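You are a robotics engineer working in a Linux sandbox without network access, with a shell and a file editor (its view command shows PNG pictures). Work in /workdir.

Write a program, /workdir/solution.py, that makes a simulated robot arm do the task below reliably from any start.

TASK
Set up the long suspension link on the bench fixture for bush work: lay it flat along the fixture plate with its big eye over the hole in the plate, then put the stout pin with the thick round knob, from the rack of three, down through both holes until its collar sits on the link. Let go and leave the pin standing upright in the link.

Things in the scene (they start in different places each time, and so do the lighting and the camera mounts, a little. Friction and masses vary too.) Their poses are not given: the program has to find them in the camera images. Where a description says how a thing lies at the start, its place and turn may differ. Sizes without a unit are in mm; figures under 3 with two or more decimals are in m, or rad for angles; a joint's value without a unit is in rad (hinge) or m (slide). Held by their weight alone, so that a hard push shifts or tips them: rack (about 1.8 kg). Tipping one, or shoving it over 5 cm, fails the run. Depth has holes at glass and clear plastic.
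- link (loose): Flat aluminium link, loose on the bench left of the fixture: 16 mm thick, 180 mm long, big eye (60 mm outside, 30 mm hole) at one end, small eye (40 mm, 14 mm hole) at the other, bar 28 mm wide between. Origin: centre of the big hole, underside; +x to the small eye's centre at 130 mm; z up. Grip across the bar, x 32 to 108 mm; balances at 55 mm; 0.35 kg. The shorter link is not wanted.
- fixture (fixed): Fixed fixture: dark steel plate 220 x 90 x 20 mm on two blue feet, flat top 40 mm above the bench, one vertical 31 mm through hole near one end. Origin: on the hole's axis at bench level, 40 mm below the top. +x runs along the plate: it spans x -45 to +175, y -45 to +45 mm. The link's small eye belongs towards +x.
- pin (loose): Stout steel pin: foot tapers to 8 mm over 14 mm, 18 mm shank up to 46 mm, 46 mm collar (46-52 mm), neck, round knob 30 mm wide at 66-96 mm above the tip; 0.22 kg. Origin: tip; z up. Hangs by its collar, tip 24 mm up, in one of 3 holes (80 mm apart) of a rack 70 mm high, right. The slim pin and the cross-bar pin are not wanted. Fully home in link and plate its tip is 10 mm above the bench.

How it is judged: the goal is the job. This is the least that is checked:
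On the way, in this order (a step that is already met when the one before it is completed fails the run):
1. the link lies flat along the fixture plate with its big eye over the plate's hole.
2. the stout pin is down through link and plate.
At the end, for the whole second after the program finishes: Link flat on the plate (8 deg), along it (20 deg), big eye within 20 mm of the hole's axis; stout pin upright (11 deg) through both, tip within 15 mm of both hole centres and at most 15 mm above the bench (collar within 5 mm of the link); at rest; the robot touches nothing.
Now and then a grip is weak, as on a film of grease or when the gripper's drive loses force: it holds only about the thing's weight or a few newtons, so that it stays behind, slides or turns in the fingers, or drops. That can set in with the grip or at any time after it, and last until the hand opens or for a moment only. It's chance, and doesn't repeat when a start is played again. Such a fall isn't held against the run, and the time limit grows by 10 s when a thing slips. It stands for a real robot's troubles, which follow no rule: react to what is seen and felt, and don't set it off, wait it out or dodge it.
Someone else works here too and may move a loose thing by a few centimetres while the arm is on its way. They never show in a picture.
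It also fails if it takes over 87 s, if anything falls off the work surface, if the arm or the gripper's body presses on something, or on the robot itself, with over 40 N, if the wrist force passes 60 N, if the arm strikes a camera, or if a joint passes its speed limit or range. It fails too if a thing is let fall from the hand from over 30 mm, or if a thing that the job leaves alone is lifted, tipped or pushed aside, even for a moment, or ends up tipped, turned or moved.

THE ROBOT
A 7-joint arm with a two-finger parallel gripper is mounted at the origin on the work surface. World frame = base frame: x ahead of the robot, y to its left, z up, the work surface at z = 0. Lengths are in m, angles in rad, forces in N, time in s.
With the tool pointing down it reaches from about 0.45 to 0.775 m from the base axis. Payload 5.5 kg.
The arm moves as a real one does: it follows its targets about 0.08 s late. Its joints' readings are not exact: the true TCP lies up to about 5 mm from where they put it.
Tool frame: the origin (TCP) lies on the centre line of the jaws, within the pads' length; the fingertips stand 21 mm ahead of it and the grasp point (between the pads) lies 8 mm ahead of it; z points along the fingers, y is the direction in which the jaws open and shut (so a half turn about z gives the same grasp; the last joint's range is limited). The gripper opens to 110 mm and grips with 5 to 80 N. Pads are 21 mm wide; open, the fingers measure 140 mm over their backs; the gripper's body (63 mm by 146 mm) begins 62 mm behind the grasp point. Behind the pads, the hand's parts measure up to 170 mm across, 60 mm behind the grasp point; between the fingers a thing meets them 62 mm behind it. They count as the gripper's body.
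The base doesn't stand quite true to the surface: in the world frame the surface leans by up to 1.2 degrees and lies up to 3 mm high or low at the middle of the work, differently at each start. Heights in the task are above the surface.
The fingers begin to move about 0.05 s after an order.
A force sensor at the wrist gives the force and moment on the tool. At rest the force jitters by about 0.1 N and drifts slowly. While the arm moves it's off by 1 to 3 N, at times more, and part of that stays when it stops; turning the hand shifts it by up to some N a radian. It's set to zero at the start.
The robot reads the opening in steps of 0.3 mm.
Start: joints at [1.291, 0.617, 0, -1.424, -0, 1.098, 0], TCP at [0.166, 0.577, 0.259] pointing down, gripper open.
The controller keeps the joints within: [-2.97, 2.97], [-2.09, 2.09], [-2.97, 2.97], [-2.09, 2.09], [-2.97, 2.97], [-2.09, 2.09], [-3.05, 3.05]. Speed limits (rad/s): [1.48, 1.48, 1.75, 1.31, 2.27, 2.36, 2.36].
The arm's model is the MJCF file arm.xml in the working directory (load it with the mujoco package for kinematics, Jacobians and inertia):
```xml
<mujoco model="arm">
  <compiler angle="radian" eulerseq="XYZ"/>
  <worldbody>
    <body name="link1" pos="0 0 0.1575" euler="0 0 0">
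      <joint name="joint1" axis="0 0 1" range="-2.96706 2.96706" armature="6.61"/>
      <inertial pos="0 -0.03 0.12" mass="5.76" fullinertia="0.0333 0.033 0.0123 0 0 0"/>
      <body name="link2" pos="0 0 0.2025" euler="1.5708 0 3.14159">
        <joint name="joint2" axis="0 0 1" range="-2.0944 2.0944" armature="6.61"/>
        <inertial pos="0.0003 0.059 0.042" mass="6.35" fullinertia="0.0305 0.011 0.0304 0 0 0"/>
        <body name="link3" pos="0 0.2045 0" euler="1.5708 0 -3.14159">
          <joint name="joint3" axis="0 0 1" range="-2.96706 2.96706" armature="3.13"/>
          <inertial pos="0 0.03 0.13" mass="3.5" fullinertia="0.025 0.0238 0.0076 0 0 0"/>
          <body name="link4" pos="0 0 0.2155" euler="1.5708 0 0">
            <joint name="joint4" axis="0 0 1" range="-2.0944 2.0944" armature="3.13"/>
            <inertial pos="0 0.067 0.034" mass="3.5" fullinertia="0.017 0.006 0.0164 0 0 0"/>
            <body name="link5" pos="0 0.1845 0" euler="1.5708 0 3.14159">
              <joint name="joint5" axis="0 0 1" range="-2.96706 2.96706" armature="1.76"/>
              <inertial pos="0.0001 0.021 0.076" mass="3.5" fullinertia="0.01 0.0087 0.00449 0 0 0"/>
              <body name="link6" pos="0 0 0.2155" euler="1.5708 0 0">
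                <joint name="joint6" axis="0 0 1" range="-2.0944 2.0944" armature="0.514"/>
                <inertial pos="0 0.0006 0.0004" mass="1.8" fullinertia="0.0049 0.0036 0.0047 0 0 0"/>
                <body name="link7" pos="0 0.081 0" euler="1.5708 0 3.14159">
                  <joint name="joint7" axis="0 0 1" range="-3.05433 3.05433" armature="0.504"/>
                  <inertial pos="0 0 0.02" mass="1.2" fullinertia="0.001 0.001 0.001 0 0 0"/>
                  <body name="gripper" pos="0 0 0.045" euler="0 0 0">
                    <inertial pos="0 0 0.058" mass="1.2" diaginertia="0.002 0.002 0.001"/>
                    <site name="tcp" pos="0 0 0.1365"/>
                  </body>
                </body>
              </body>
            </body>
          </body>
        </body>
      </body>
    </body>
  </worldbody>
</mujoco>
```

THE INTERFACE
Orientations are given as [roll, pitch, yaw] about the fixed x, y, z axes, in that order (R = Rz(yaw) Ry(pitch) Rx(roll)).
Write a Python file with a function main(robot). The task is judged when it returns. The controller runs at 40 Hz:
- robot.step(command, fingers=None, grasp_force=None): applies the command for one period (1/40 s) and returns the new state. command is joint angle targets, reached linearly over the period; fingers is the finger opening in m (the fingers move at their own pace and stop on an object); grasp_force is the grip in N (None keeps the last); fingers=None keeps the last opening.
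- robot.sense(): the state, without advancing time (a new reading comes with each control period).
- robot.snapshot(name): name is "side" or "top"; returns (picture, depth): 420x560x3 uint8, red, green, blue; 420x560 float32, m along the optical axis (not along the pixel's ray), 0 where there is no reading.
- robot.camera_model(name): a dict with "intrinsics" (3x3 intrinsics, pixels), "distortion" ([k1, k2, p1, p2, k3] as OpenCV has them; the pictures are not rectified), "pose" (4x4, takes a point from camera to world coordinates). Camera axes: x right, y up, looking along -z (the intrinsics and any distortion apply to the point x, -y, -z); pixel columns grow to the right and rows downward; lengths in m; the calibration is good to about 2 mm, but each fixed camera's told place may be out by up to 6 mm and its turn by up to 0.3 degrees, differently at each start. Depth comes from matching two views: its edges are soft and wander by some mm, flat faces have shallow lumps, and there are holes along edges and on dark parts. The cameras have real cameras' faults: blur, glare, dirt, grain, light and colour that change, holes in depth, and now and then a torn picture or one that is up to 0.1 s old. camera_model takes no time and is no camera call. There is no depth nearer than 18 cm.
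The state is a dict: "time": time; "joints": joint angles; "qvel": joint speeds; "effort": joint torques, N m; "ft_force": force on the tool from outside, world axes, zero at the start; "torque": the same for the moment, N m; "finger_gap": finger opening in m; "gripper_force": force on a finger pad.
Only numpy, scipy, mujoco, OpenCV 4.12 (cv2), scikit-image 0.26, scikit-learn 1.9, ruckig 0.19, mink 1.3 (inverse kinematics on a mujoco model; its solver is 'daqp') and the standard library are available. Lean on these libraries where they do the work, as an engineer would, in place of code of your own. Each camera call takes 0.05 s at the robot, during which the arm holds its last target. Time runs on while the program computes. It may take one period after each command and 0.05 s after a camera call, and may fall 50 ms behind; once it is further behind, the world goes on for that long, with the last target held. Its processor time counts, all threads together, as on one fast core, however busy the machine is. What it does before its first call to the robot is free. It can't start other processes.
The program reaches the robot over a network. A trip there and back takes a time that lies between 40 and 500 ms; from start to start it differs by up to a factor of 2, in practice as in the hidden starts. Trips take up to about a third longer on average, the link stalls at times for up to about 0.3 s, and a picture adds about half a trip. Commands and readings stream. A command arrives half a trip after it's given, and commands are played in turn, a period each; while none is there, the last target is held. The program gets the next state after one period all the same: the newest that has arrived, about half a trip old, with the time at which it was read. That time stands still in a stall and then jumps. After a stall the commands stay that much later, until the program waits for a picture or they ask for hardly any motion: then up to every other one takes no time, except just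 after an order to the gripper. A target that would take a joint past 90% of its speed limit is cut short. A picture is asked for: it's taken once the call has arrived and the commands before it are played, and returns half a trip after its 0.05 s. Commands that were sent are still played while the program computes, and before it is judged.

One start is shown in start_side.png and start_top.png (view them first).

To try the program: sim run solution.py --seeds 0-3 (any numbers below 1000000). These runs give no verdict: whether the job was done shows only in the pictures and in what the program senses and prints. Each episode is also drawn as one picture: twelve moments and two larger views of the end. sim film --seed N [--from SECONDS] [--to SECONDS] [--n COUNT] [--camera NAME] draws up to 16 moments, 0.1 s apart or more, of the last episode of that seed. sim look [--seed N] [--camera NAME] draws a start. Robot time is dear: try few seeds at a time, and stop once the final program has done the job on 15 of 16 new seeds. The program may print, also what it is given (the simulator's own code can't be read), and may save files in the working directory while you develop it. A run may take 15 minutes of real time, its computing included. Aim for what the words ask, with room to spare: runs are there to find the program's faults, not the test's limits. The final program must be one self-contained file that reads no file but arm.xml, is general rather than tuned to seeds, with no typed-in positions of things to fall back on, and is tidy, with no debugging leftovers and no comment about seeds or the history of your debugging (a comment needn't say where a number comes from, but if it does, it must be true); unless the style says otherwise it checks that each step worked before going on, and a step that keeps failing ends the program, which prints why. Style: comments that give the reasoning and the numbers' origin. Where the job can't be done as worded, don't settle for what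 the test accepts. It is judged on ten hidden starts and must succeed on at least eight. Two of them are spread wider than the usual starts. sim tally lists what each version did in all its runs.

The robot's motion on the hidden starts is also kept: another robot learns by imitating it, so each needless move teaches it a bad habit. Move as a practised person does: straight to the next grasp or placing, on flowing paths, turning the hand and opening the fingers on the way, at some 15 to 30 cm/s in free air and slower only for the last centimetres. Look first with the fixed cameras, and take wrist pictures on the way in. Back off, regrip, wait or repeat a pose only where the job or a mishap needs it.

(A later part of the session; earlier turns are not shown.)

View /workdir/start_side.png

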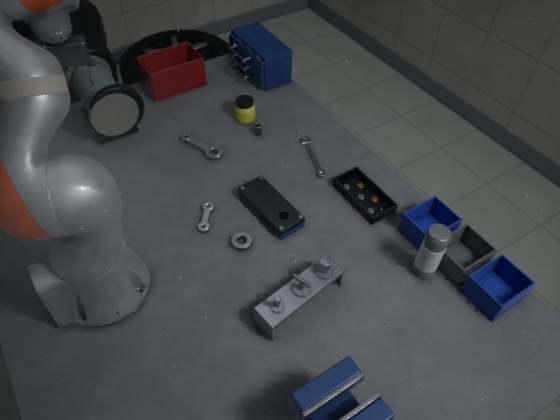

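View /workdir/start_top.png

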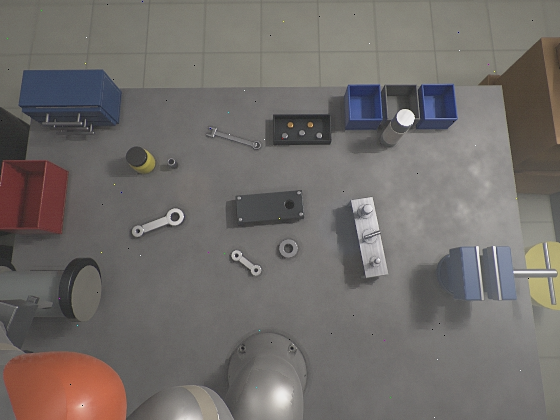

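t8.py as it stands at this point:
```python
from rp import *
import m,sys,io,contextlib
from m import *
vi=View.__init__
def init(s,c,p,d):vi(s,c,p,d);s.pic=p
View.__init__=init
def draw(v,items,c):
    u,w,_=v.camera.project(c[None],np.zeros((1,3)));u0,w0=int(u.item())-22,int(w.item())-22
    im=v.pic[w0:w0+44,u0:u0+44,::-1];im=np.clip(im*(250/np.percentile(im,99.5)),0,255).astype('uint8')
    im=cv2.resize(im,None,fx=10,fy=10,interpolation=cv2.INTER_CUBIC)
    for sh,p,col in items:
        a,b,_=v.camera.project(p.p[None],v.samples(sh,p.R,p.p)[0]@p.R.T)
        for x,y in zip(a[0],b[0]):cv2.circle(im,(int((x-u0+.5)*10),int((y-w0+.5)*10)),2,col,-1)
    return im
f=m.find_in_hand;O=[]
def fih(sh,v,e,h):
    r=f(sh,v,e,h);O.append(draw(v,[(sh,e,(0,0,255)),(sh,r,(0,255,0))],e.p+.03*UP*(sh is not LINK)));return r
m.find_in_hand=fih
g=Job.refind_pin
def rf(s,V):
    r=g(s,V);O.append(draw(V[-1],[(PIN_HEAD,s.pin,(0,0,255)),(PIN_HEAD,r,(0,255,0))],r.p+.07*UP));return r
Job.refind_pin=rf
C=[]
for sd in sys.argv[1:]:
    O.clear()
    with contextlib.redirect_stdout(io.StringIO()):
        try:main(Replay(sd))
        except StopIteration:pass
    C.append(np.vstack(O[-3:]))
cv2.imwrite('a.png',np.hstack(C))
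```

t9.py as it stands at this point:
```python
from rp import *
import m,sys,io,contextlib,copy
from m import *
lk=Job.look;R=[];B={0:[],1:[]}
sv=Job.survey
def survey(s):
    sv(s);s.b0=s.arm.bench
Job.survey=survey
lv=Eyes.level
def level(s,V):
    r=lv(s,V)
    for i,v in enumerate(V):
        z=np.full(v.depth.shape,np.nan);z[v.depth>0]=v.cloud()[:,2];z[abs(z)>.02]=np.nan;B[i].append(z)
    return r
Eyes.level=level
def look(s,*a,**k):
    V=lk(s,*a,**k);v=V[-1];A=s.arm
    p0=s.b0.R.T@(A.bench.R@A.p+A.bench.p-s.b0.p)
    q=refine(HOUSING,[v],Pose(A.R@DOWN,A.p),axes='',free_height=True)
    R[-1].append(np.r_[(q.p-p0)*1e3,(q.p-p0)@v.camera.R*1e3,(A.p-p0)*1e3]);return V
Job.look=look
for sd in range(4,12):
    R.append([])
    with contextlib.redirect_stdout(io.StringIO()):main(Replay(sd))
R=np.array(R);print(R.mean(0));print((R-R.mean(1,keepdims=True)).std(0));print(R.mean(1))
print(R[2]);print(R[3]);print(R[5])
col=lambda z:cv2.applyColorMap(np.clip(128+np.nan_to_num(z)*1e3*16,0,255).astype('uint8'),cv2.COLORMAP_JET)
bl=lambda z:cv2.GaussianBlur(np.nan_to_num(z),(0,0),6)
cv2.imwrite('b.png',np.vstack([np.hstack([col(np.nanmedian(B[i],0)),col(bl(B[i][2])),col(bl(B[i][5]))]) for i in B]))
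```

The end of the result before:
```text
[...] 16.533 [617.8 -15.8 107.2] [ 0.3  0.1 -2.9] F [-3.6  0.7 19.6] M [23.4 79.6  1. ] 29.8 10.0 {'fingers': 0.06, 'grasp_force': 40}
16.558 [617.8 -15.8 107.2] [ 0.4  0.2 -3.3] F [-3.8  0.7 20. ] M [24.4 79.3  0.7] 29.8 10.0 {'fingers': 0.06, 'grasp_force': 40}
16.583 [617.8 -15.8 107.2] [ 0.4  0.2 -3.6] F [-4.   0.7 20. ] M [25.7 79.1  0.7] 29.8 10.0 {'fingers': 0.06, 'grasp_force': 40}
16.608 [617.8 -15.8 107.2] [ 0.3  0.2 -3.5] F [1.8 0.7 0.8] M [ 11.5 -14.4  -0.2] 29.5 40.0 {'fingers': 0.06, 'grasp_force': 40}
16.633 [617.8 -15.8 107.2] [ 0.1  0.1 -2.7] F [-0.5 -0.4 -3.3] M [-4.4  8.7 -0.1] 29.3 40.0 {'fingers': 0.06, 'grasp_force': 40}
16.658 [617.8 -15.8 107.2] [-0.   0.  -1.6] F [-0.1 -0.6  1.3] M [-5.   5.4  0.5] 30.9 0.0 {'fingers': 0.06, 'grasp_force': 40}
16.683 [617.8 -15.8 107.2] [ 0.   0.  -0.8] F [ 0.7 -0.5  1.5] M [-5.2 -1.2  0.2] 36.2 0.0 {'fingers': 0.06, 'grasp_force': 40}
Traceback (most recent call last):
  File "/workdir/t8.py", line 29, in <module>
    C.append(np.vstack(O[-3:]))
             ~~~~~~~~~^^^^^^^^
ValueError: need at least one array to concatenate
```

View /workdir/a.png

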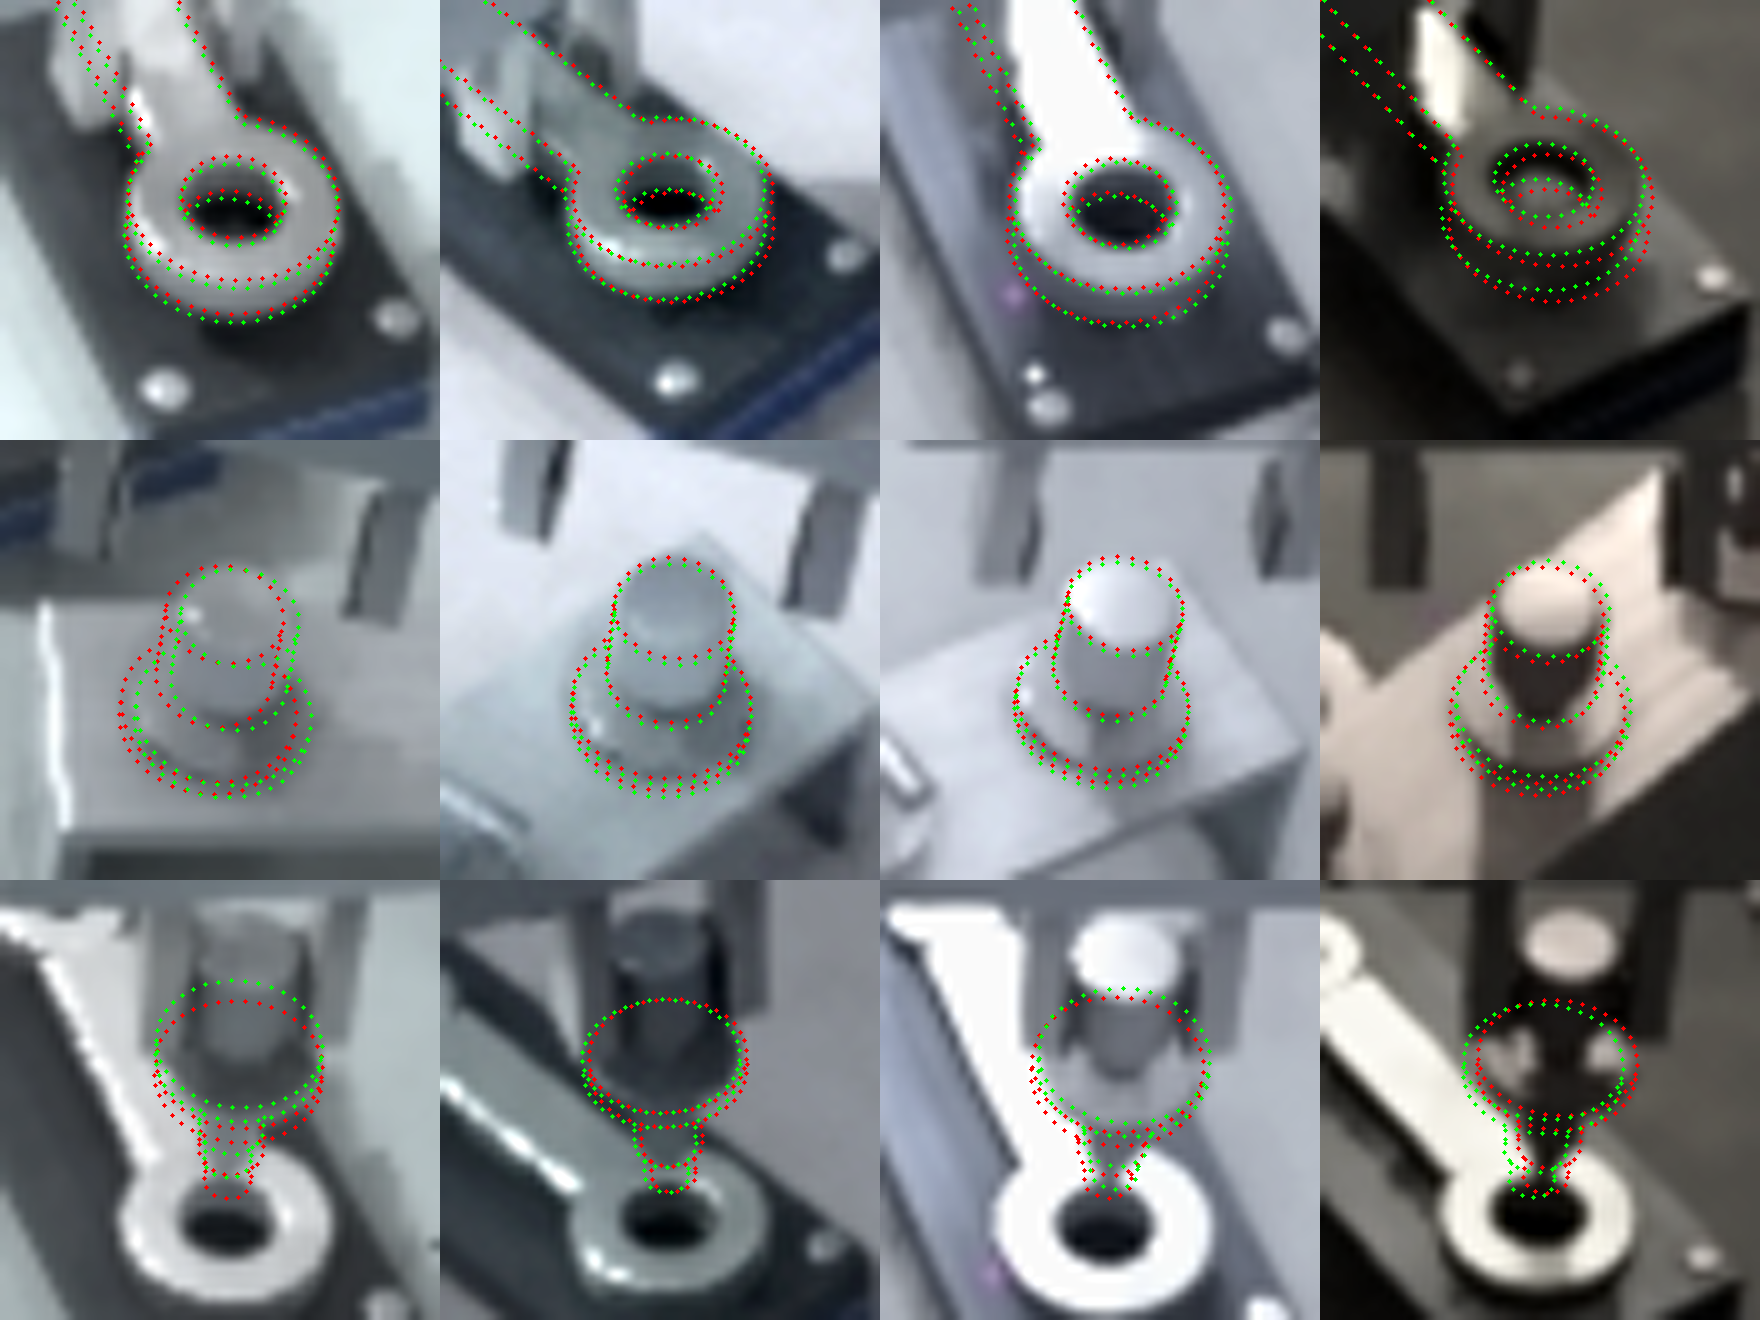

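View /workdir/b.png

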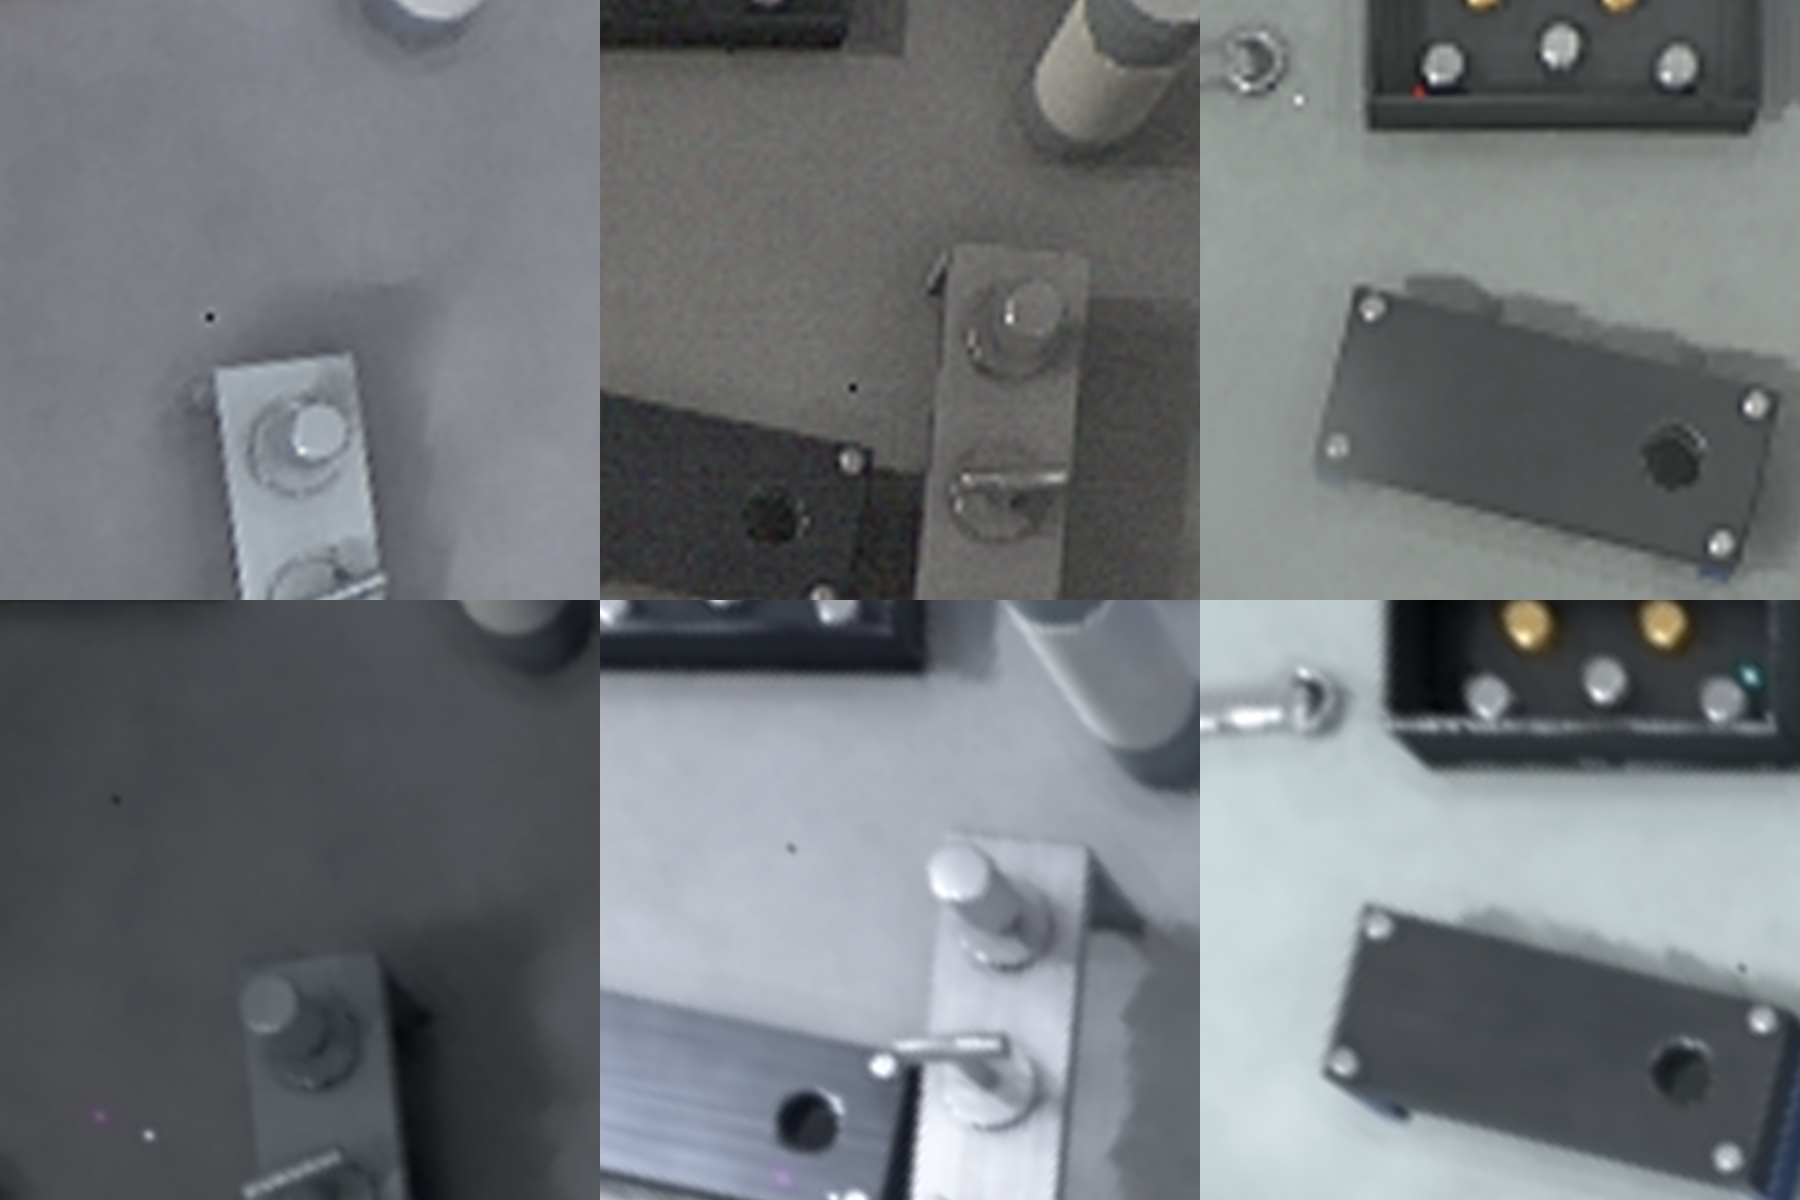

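```bash
cd /workdir; cat p1.py p2.py p3.py > m.py; python t8.py 6 7 9 5; python t9.py 2>&1 | grep -v Warn
```

View /workdir/a.png

View /workdir/b.png

```text
  cv2.imwrite('b.png',np.vstack([np.hstack([col(np.nanmedian(B[i],0)),col(bl(B[i][2])),col(bl(B[i][5]))]) for i in B]))
[[-8.1 -3.9 -0.2 -4.6  6.1 -4.8 -8.  -3.6 -0.4]
 [-5.9 -0.5 -1.  -4.7  3.5 -1.6 -6.1 -0.5 -0.4]
 [-6.1  0.1  3.1 -5.1  0.6 -4.5 -5.2  0.9  0.8]
 [-6.5 -0.7 -0.4 -5.1  3.4 -2.4 -7.2 -1.4  0.8]
 [-6.2 -0.  -1.2 -5.1  3.4 -1.3 -6.5 -0.6  0.1]]
[[1.3 1.  1.8 1.3 1.2 1.6 0.9 1.5 0.9]
 [0.9 0.8 1.1 0.9 0.4 1.3 1.  1.  0.9]
 [1.2 1.5 3.  0.5 1.1 3.3 0.8 0.9 0.8]
 [1.4 1.2 1.5 1.2 0.6 2.  1.2 1.2 0.8]
 [1.  0.9 0.8 0.8 0.7 1.1 0.9 0.7 0.6]]
[[-8.6 -3.4 -2.1 -5.1  7.3 -3.3 -9.3 -3.9 -0.4]
 [-5.3 -2.4  1.  -3.3  3.  -3.9 -5.6 -2.6  1.5]
 [-5.7 -1.9 -0.3 -3.7  3.8 -2.8 -5.3 -1.8 -1. ]
 [-6.5  0.1 -2.4 -5.4  4.3 -0.4 -6.4  0.2 -2.1]
 [-7.7 -5.7 -0.1 -3.5  6.9 -5.7 -7.  -5.2 -0.8]
 [-6.1  2.   3.4 -6.2 -0.9 -3.7 -6.7  1.8  3.5]
 [-5.3  3.3 -1.3 -6.2  0.9  0.8 -5.8  2.7 -0.3]
 [-7.2 -0.1  2.2 -6.   1.8 -4.3 -6.8  0.3  1.1]]
[[-6.2 -5.7 -2.7 -2.1  8.  -3.2 -6.5 -7.  -2. ]
 [-5.7 -1.5 -0.9 -4.   3.9 -2.1 -5.  -0.5 -2. ]
 [-4.5 -0.3  2.8 -3.6  0.3 -3.9 -3.   1.5 -0.2]
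 [-7.  -0.8  0.8 -5.4  2.9 -3.5 -7.  -1.5 -0.2]
 [-5.  -1.2 -1.7 -3.5  3.9 -1.1 -5.  -1.5 -0.4]]
[[-8.3 -2.  -3.5 -5.7  7.1 -1.3 -8.  -1.  -3. ]
 [-4.6  0.6 -5.3 -4.   5.   2.8 -5.   0.5 -3. ]
 [-4.7  2.2  0.3 -5.1  0.5 -0.6 -4.   2.5 -1.4]
 [-8.6 -1.  -1.1 -6.6  5.1 -2.7 -8.  -1.  -1.4]
 [-6.4  0.6 -2.4 -5.6  3.9 -0.  -7.   0.  -1.8]]
[[ -7.8  -2.3   2.3  -5.2   3.2  -5.8  -7.5  -1.    1.3]
 [ -5.6   4.4   0.3  -7.1  -0.7   0.1  -6.    4.5   1.3]
 [ -7.7  -0.2  13.4  -6.3  -5.3 -13.1  -5.5   2.    5.7]
 [ -5.    4.1   0.5  -6.4  -0.9   0.   -9.   -0.5   5.7]
 [ -4.3   4.1   0.4  -5.8  -1.1   0.3  -5.5   4.    3.5]]
Traceback (most recent call last):
  File "/workdir/t8.py", line 27, in <module>
    try:main(Replay(sd))
        ~~~~^^^^^^^^^^^^
  File "/workdir/m.py", line 1347, in main
    Job(robot).run()
    ~~~~~~~~~~~~~~^^
  File "/workdir/m.py", line 864, in run
    self.set_pin(self.pick_pin())
    ~~~~~~~~~~~~^^^^^^^^^^^^^^^^^
  File "/workdir/m.py", line 1272, in set_pin
    seen = find_in_hand(PIN, views[0], compose(self.arm.pose, held), self.arm.pose, 0.4)
TypeError: fih() takes 4 positional arguments but 5 were given
```

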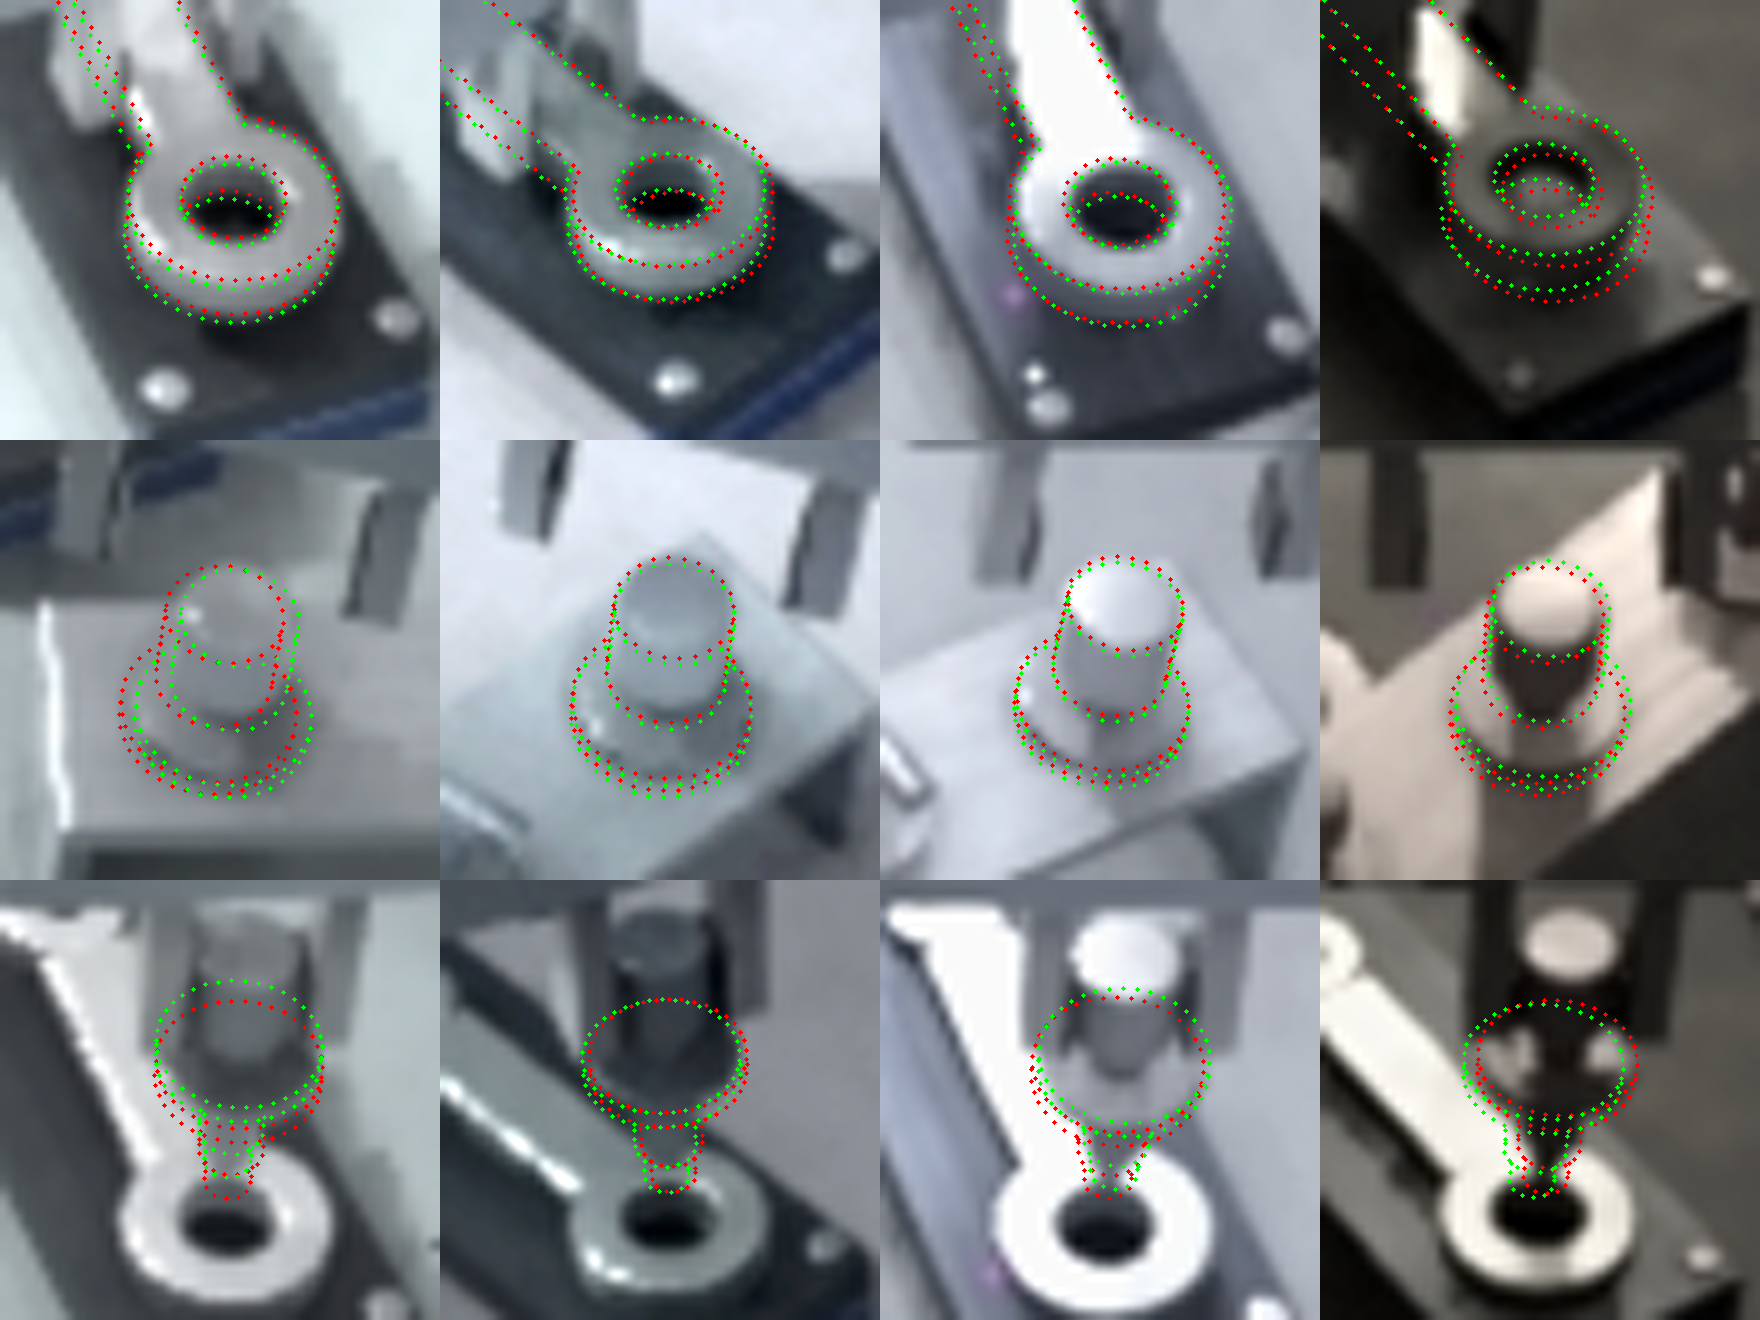

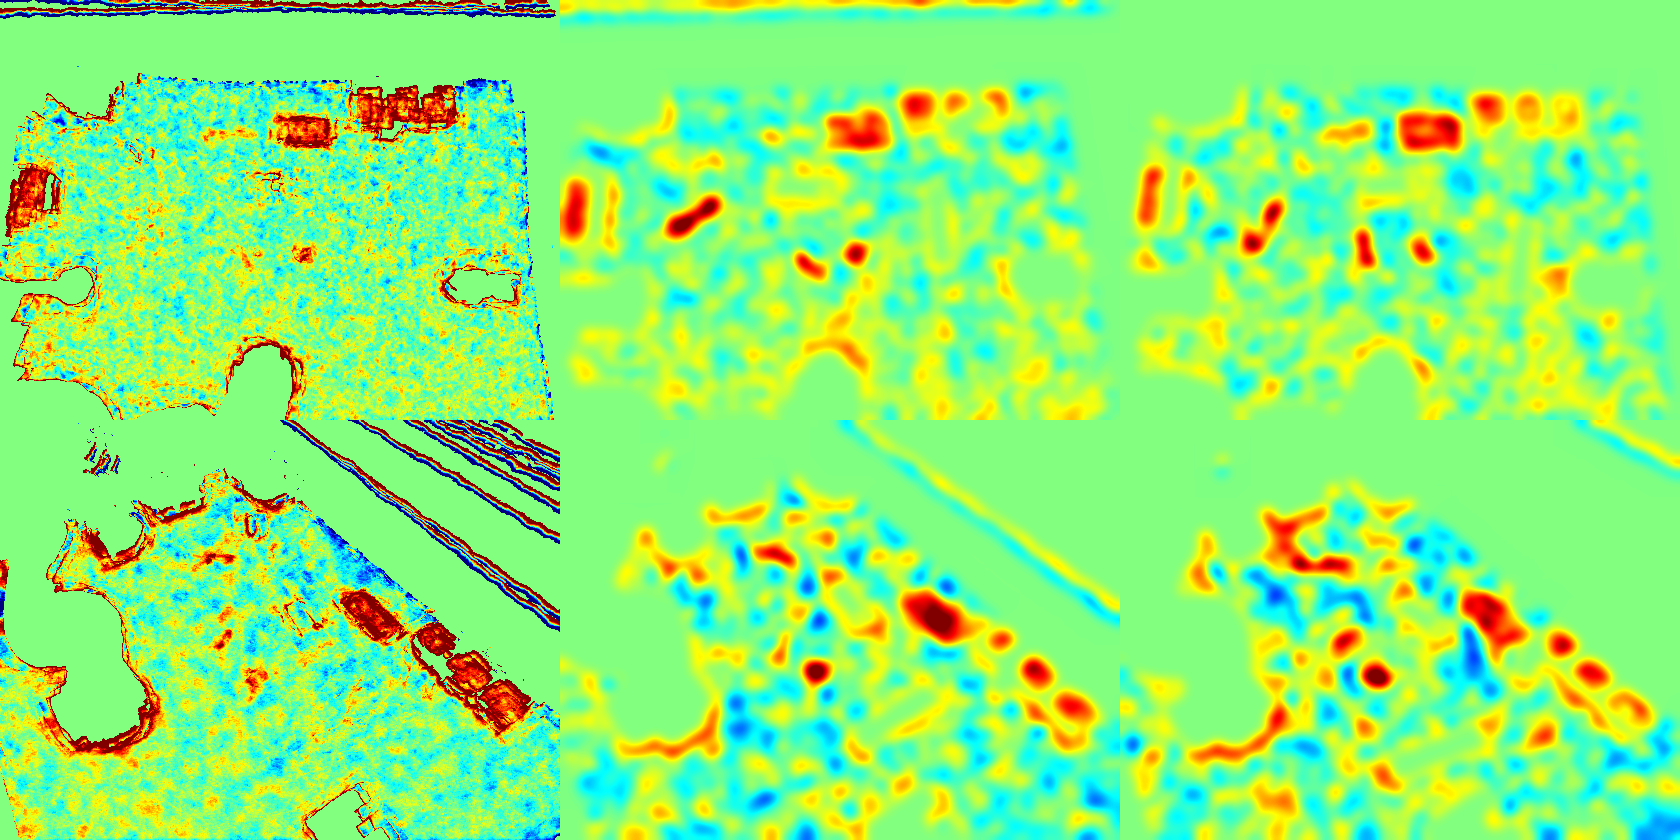

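```bash
cd /workdir; cat > t10.py <<'E'
exec(open('t8.py').read().split('f=m.find')[0].replace('-22','-44').replace('+44','+88').replace('=10','=5').replace('*10','*5').replace(',2,col',',1,col'))
lk=Job.look;O=[]
FING=Shape([Slab(-10.5,10.5,1,-13,60)])
def look(s,*a,**k):
    V=lk(s,*a,**k);A=s.arm;it=[(HOUSING,Pose(A.R@DOWN,A.p),(0,255,0))]
    if len(O)==2:it.append((PIN_HEAD,s.pin,(0,0,255)))
    if len(O)==3:it.append((PIN,Pose(np.eye(3),A.p-.082*UP),(0,0,255)))
    O.append(draw(V[-1],it,A.p+.03*UP));return V
Job.look=look;C=[]
for sd in sys.argv[1:]:
    O.clear()
    with contextlib.redirect_stdout(io.StringIO()):main(Replay(sd))
    C.append(np.vstack(O[:4]))
cv2.imwrite('a.png',np.hstack(C))
E
python t10.py 6 7 9 5
```

View /workdir/a.png

```text
Traceback (most recent call last):
  File "/workdir/t10.py", line 3, in <module>
    FING=Shape([Slab(-10.5,10.5,1,-13,60)])
  File "/workdir/m.py", line 134, in __init__
    air.append(p + sign * 11 * MM * n + part.z1 * UP)
               ~~~~~~~~~~~~~~~~~~~~~~~^~~~~~~~~~~~~~
ValueError: operands could not be broadcast together with shapes (0,) (3,)
```

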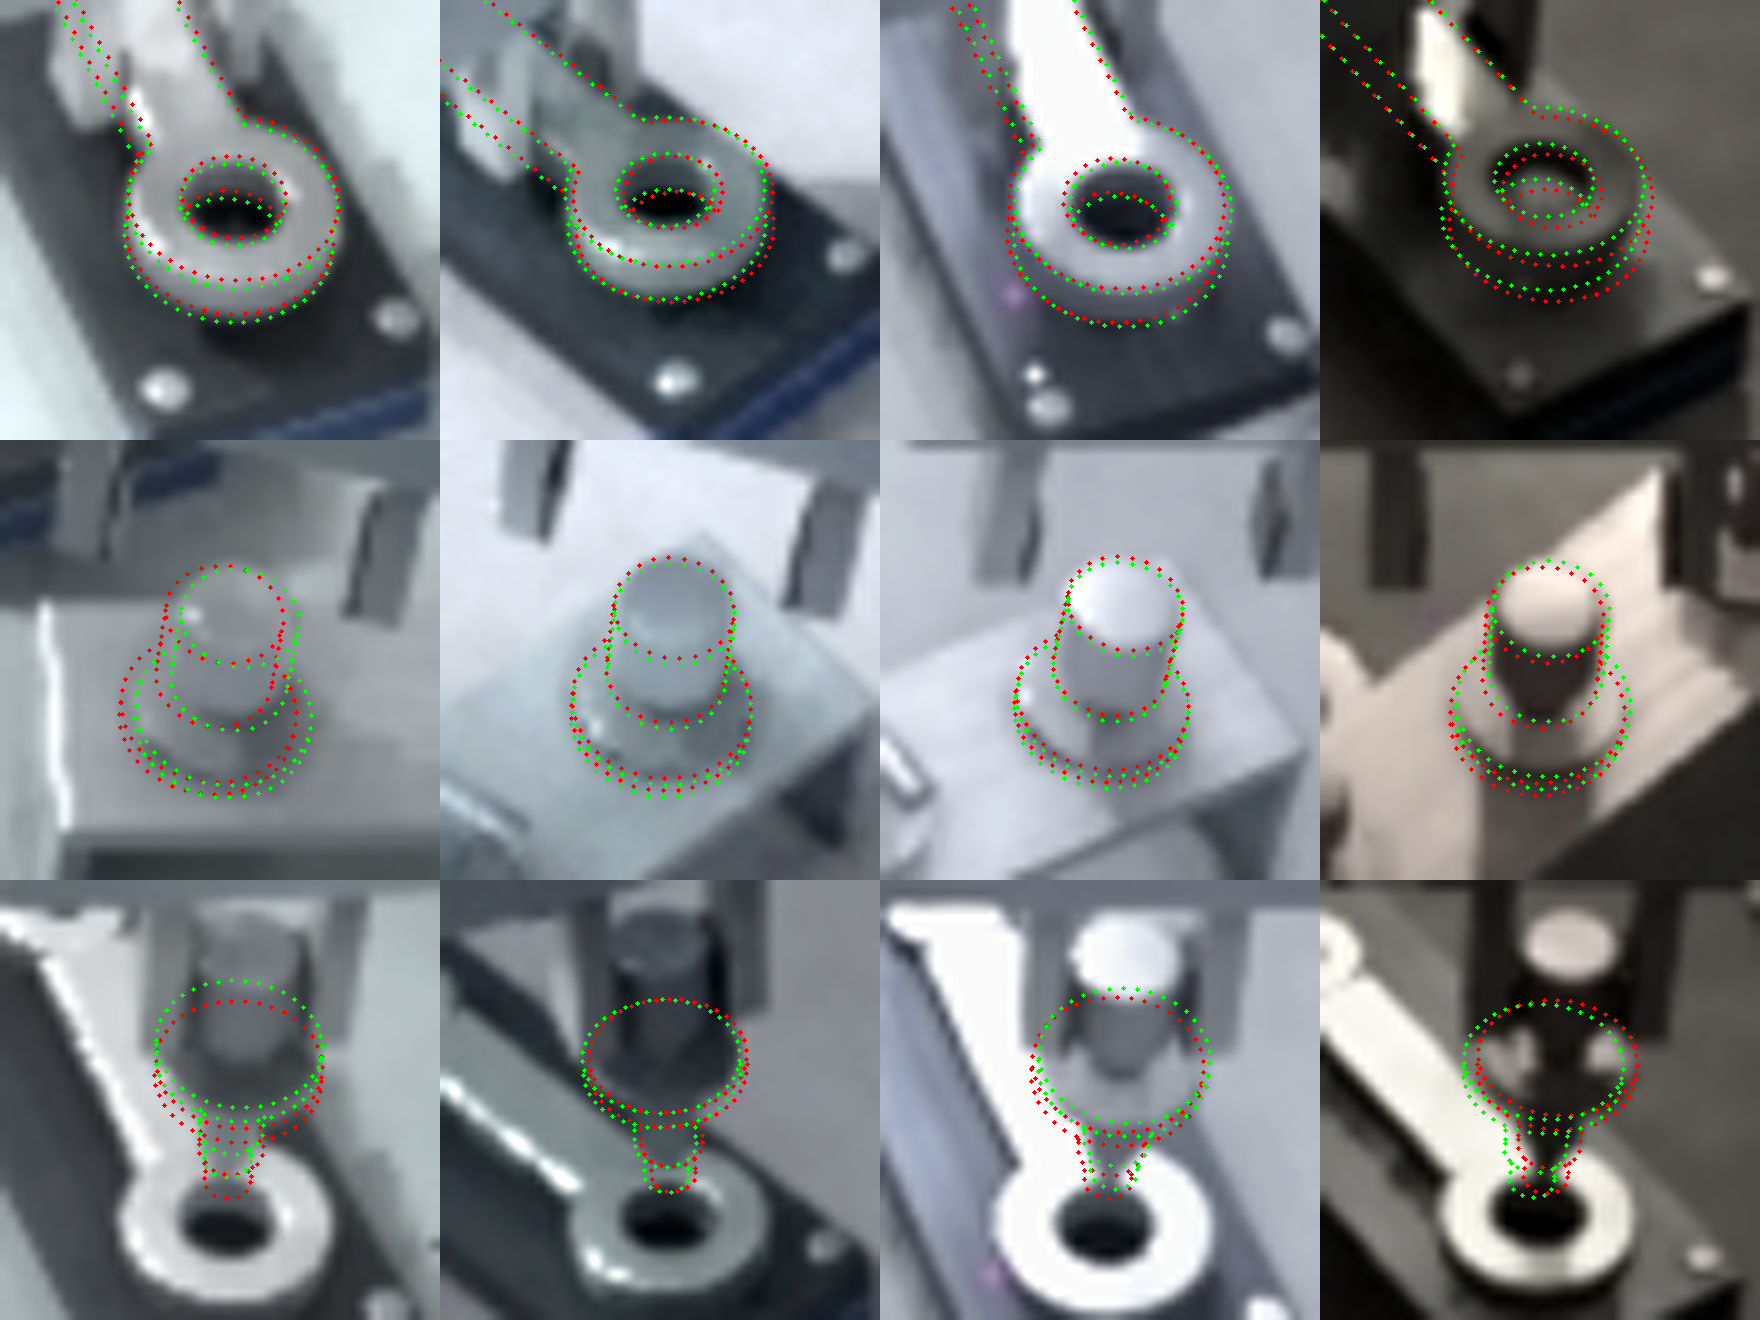

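```bash
cd /workdir; sed -i '/^FING/d' t10.py; rm a.png; python t10.py 6 7 9 5
```

View /workdir/a.png

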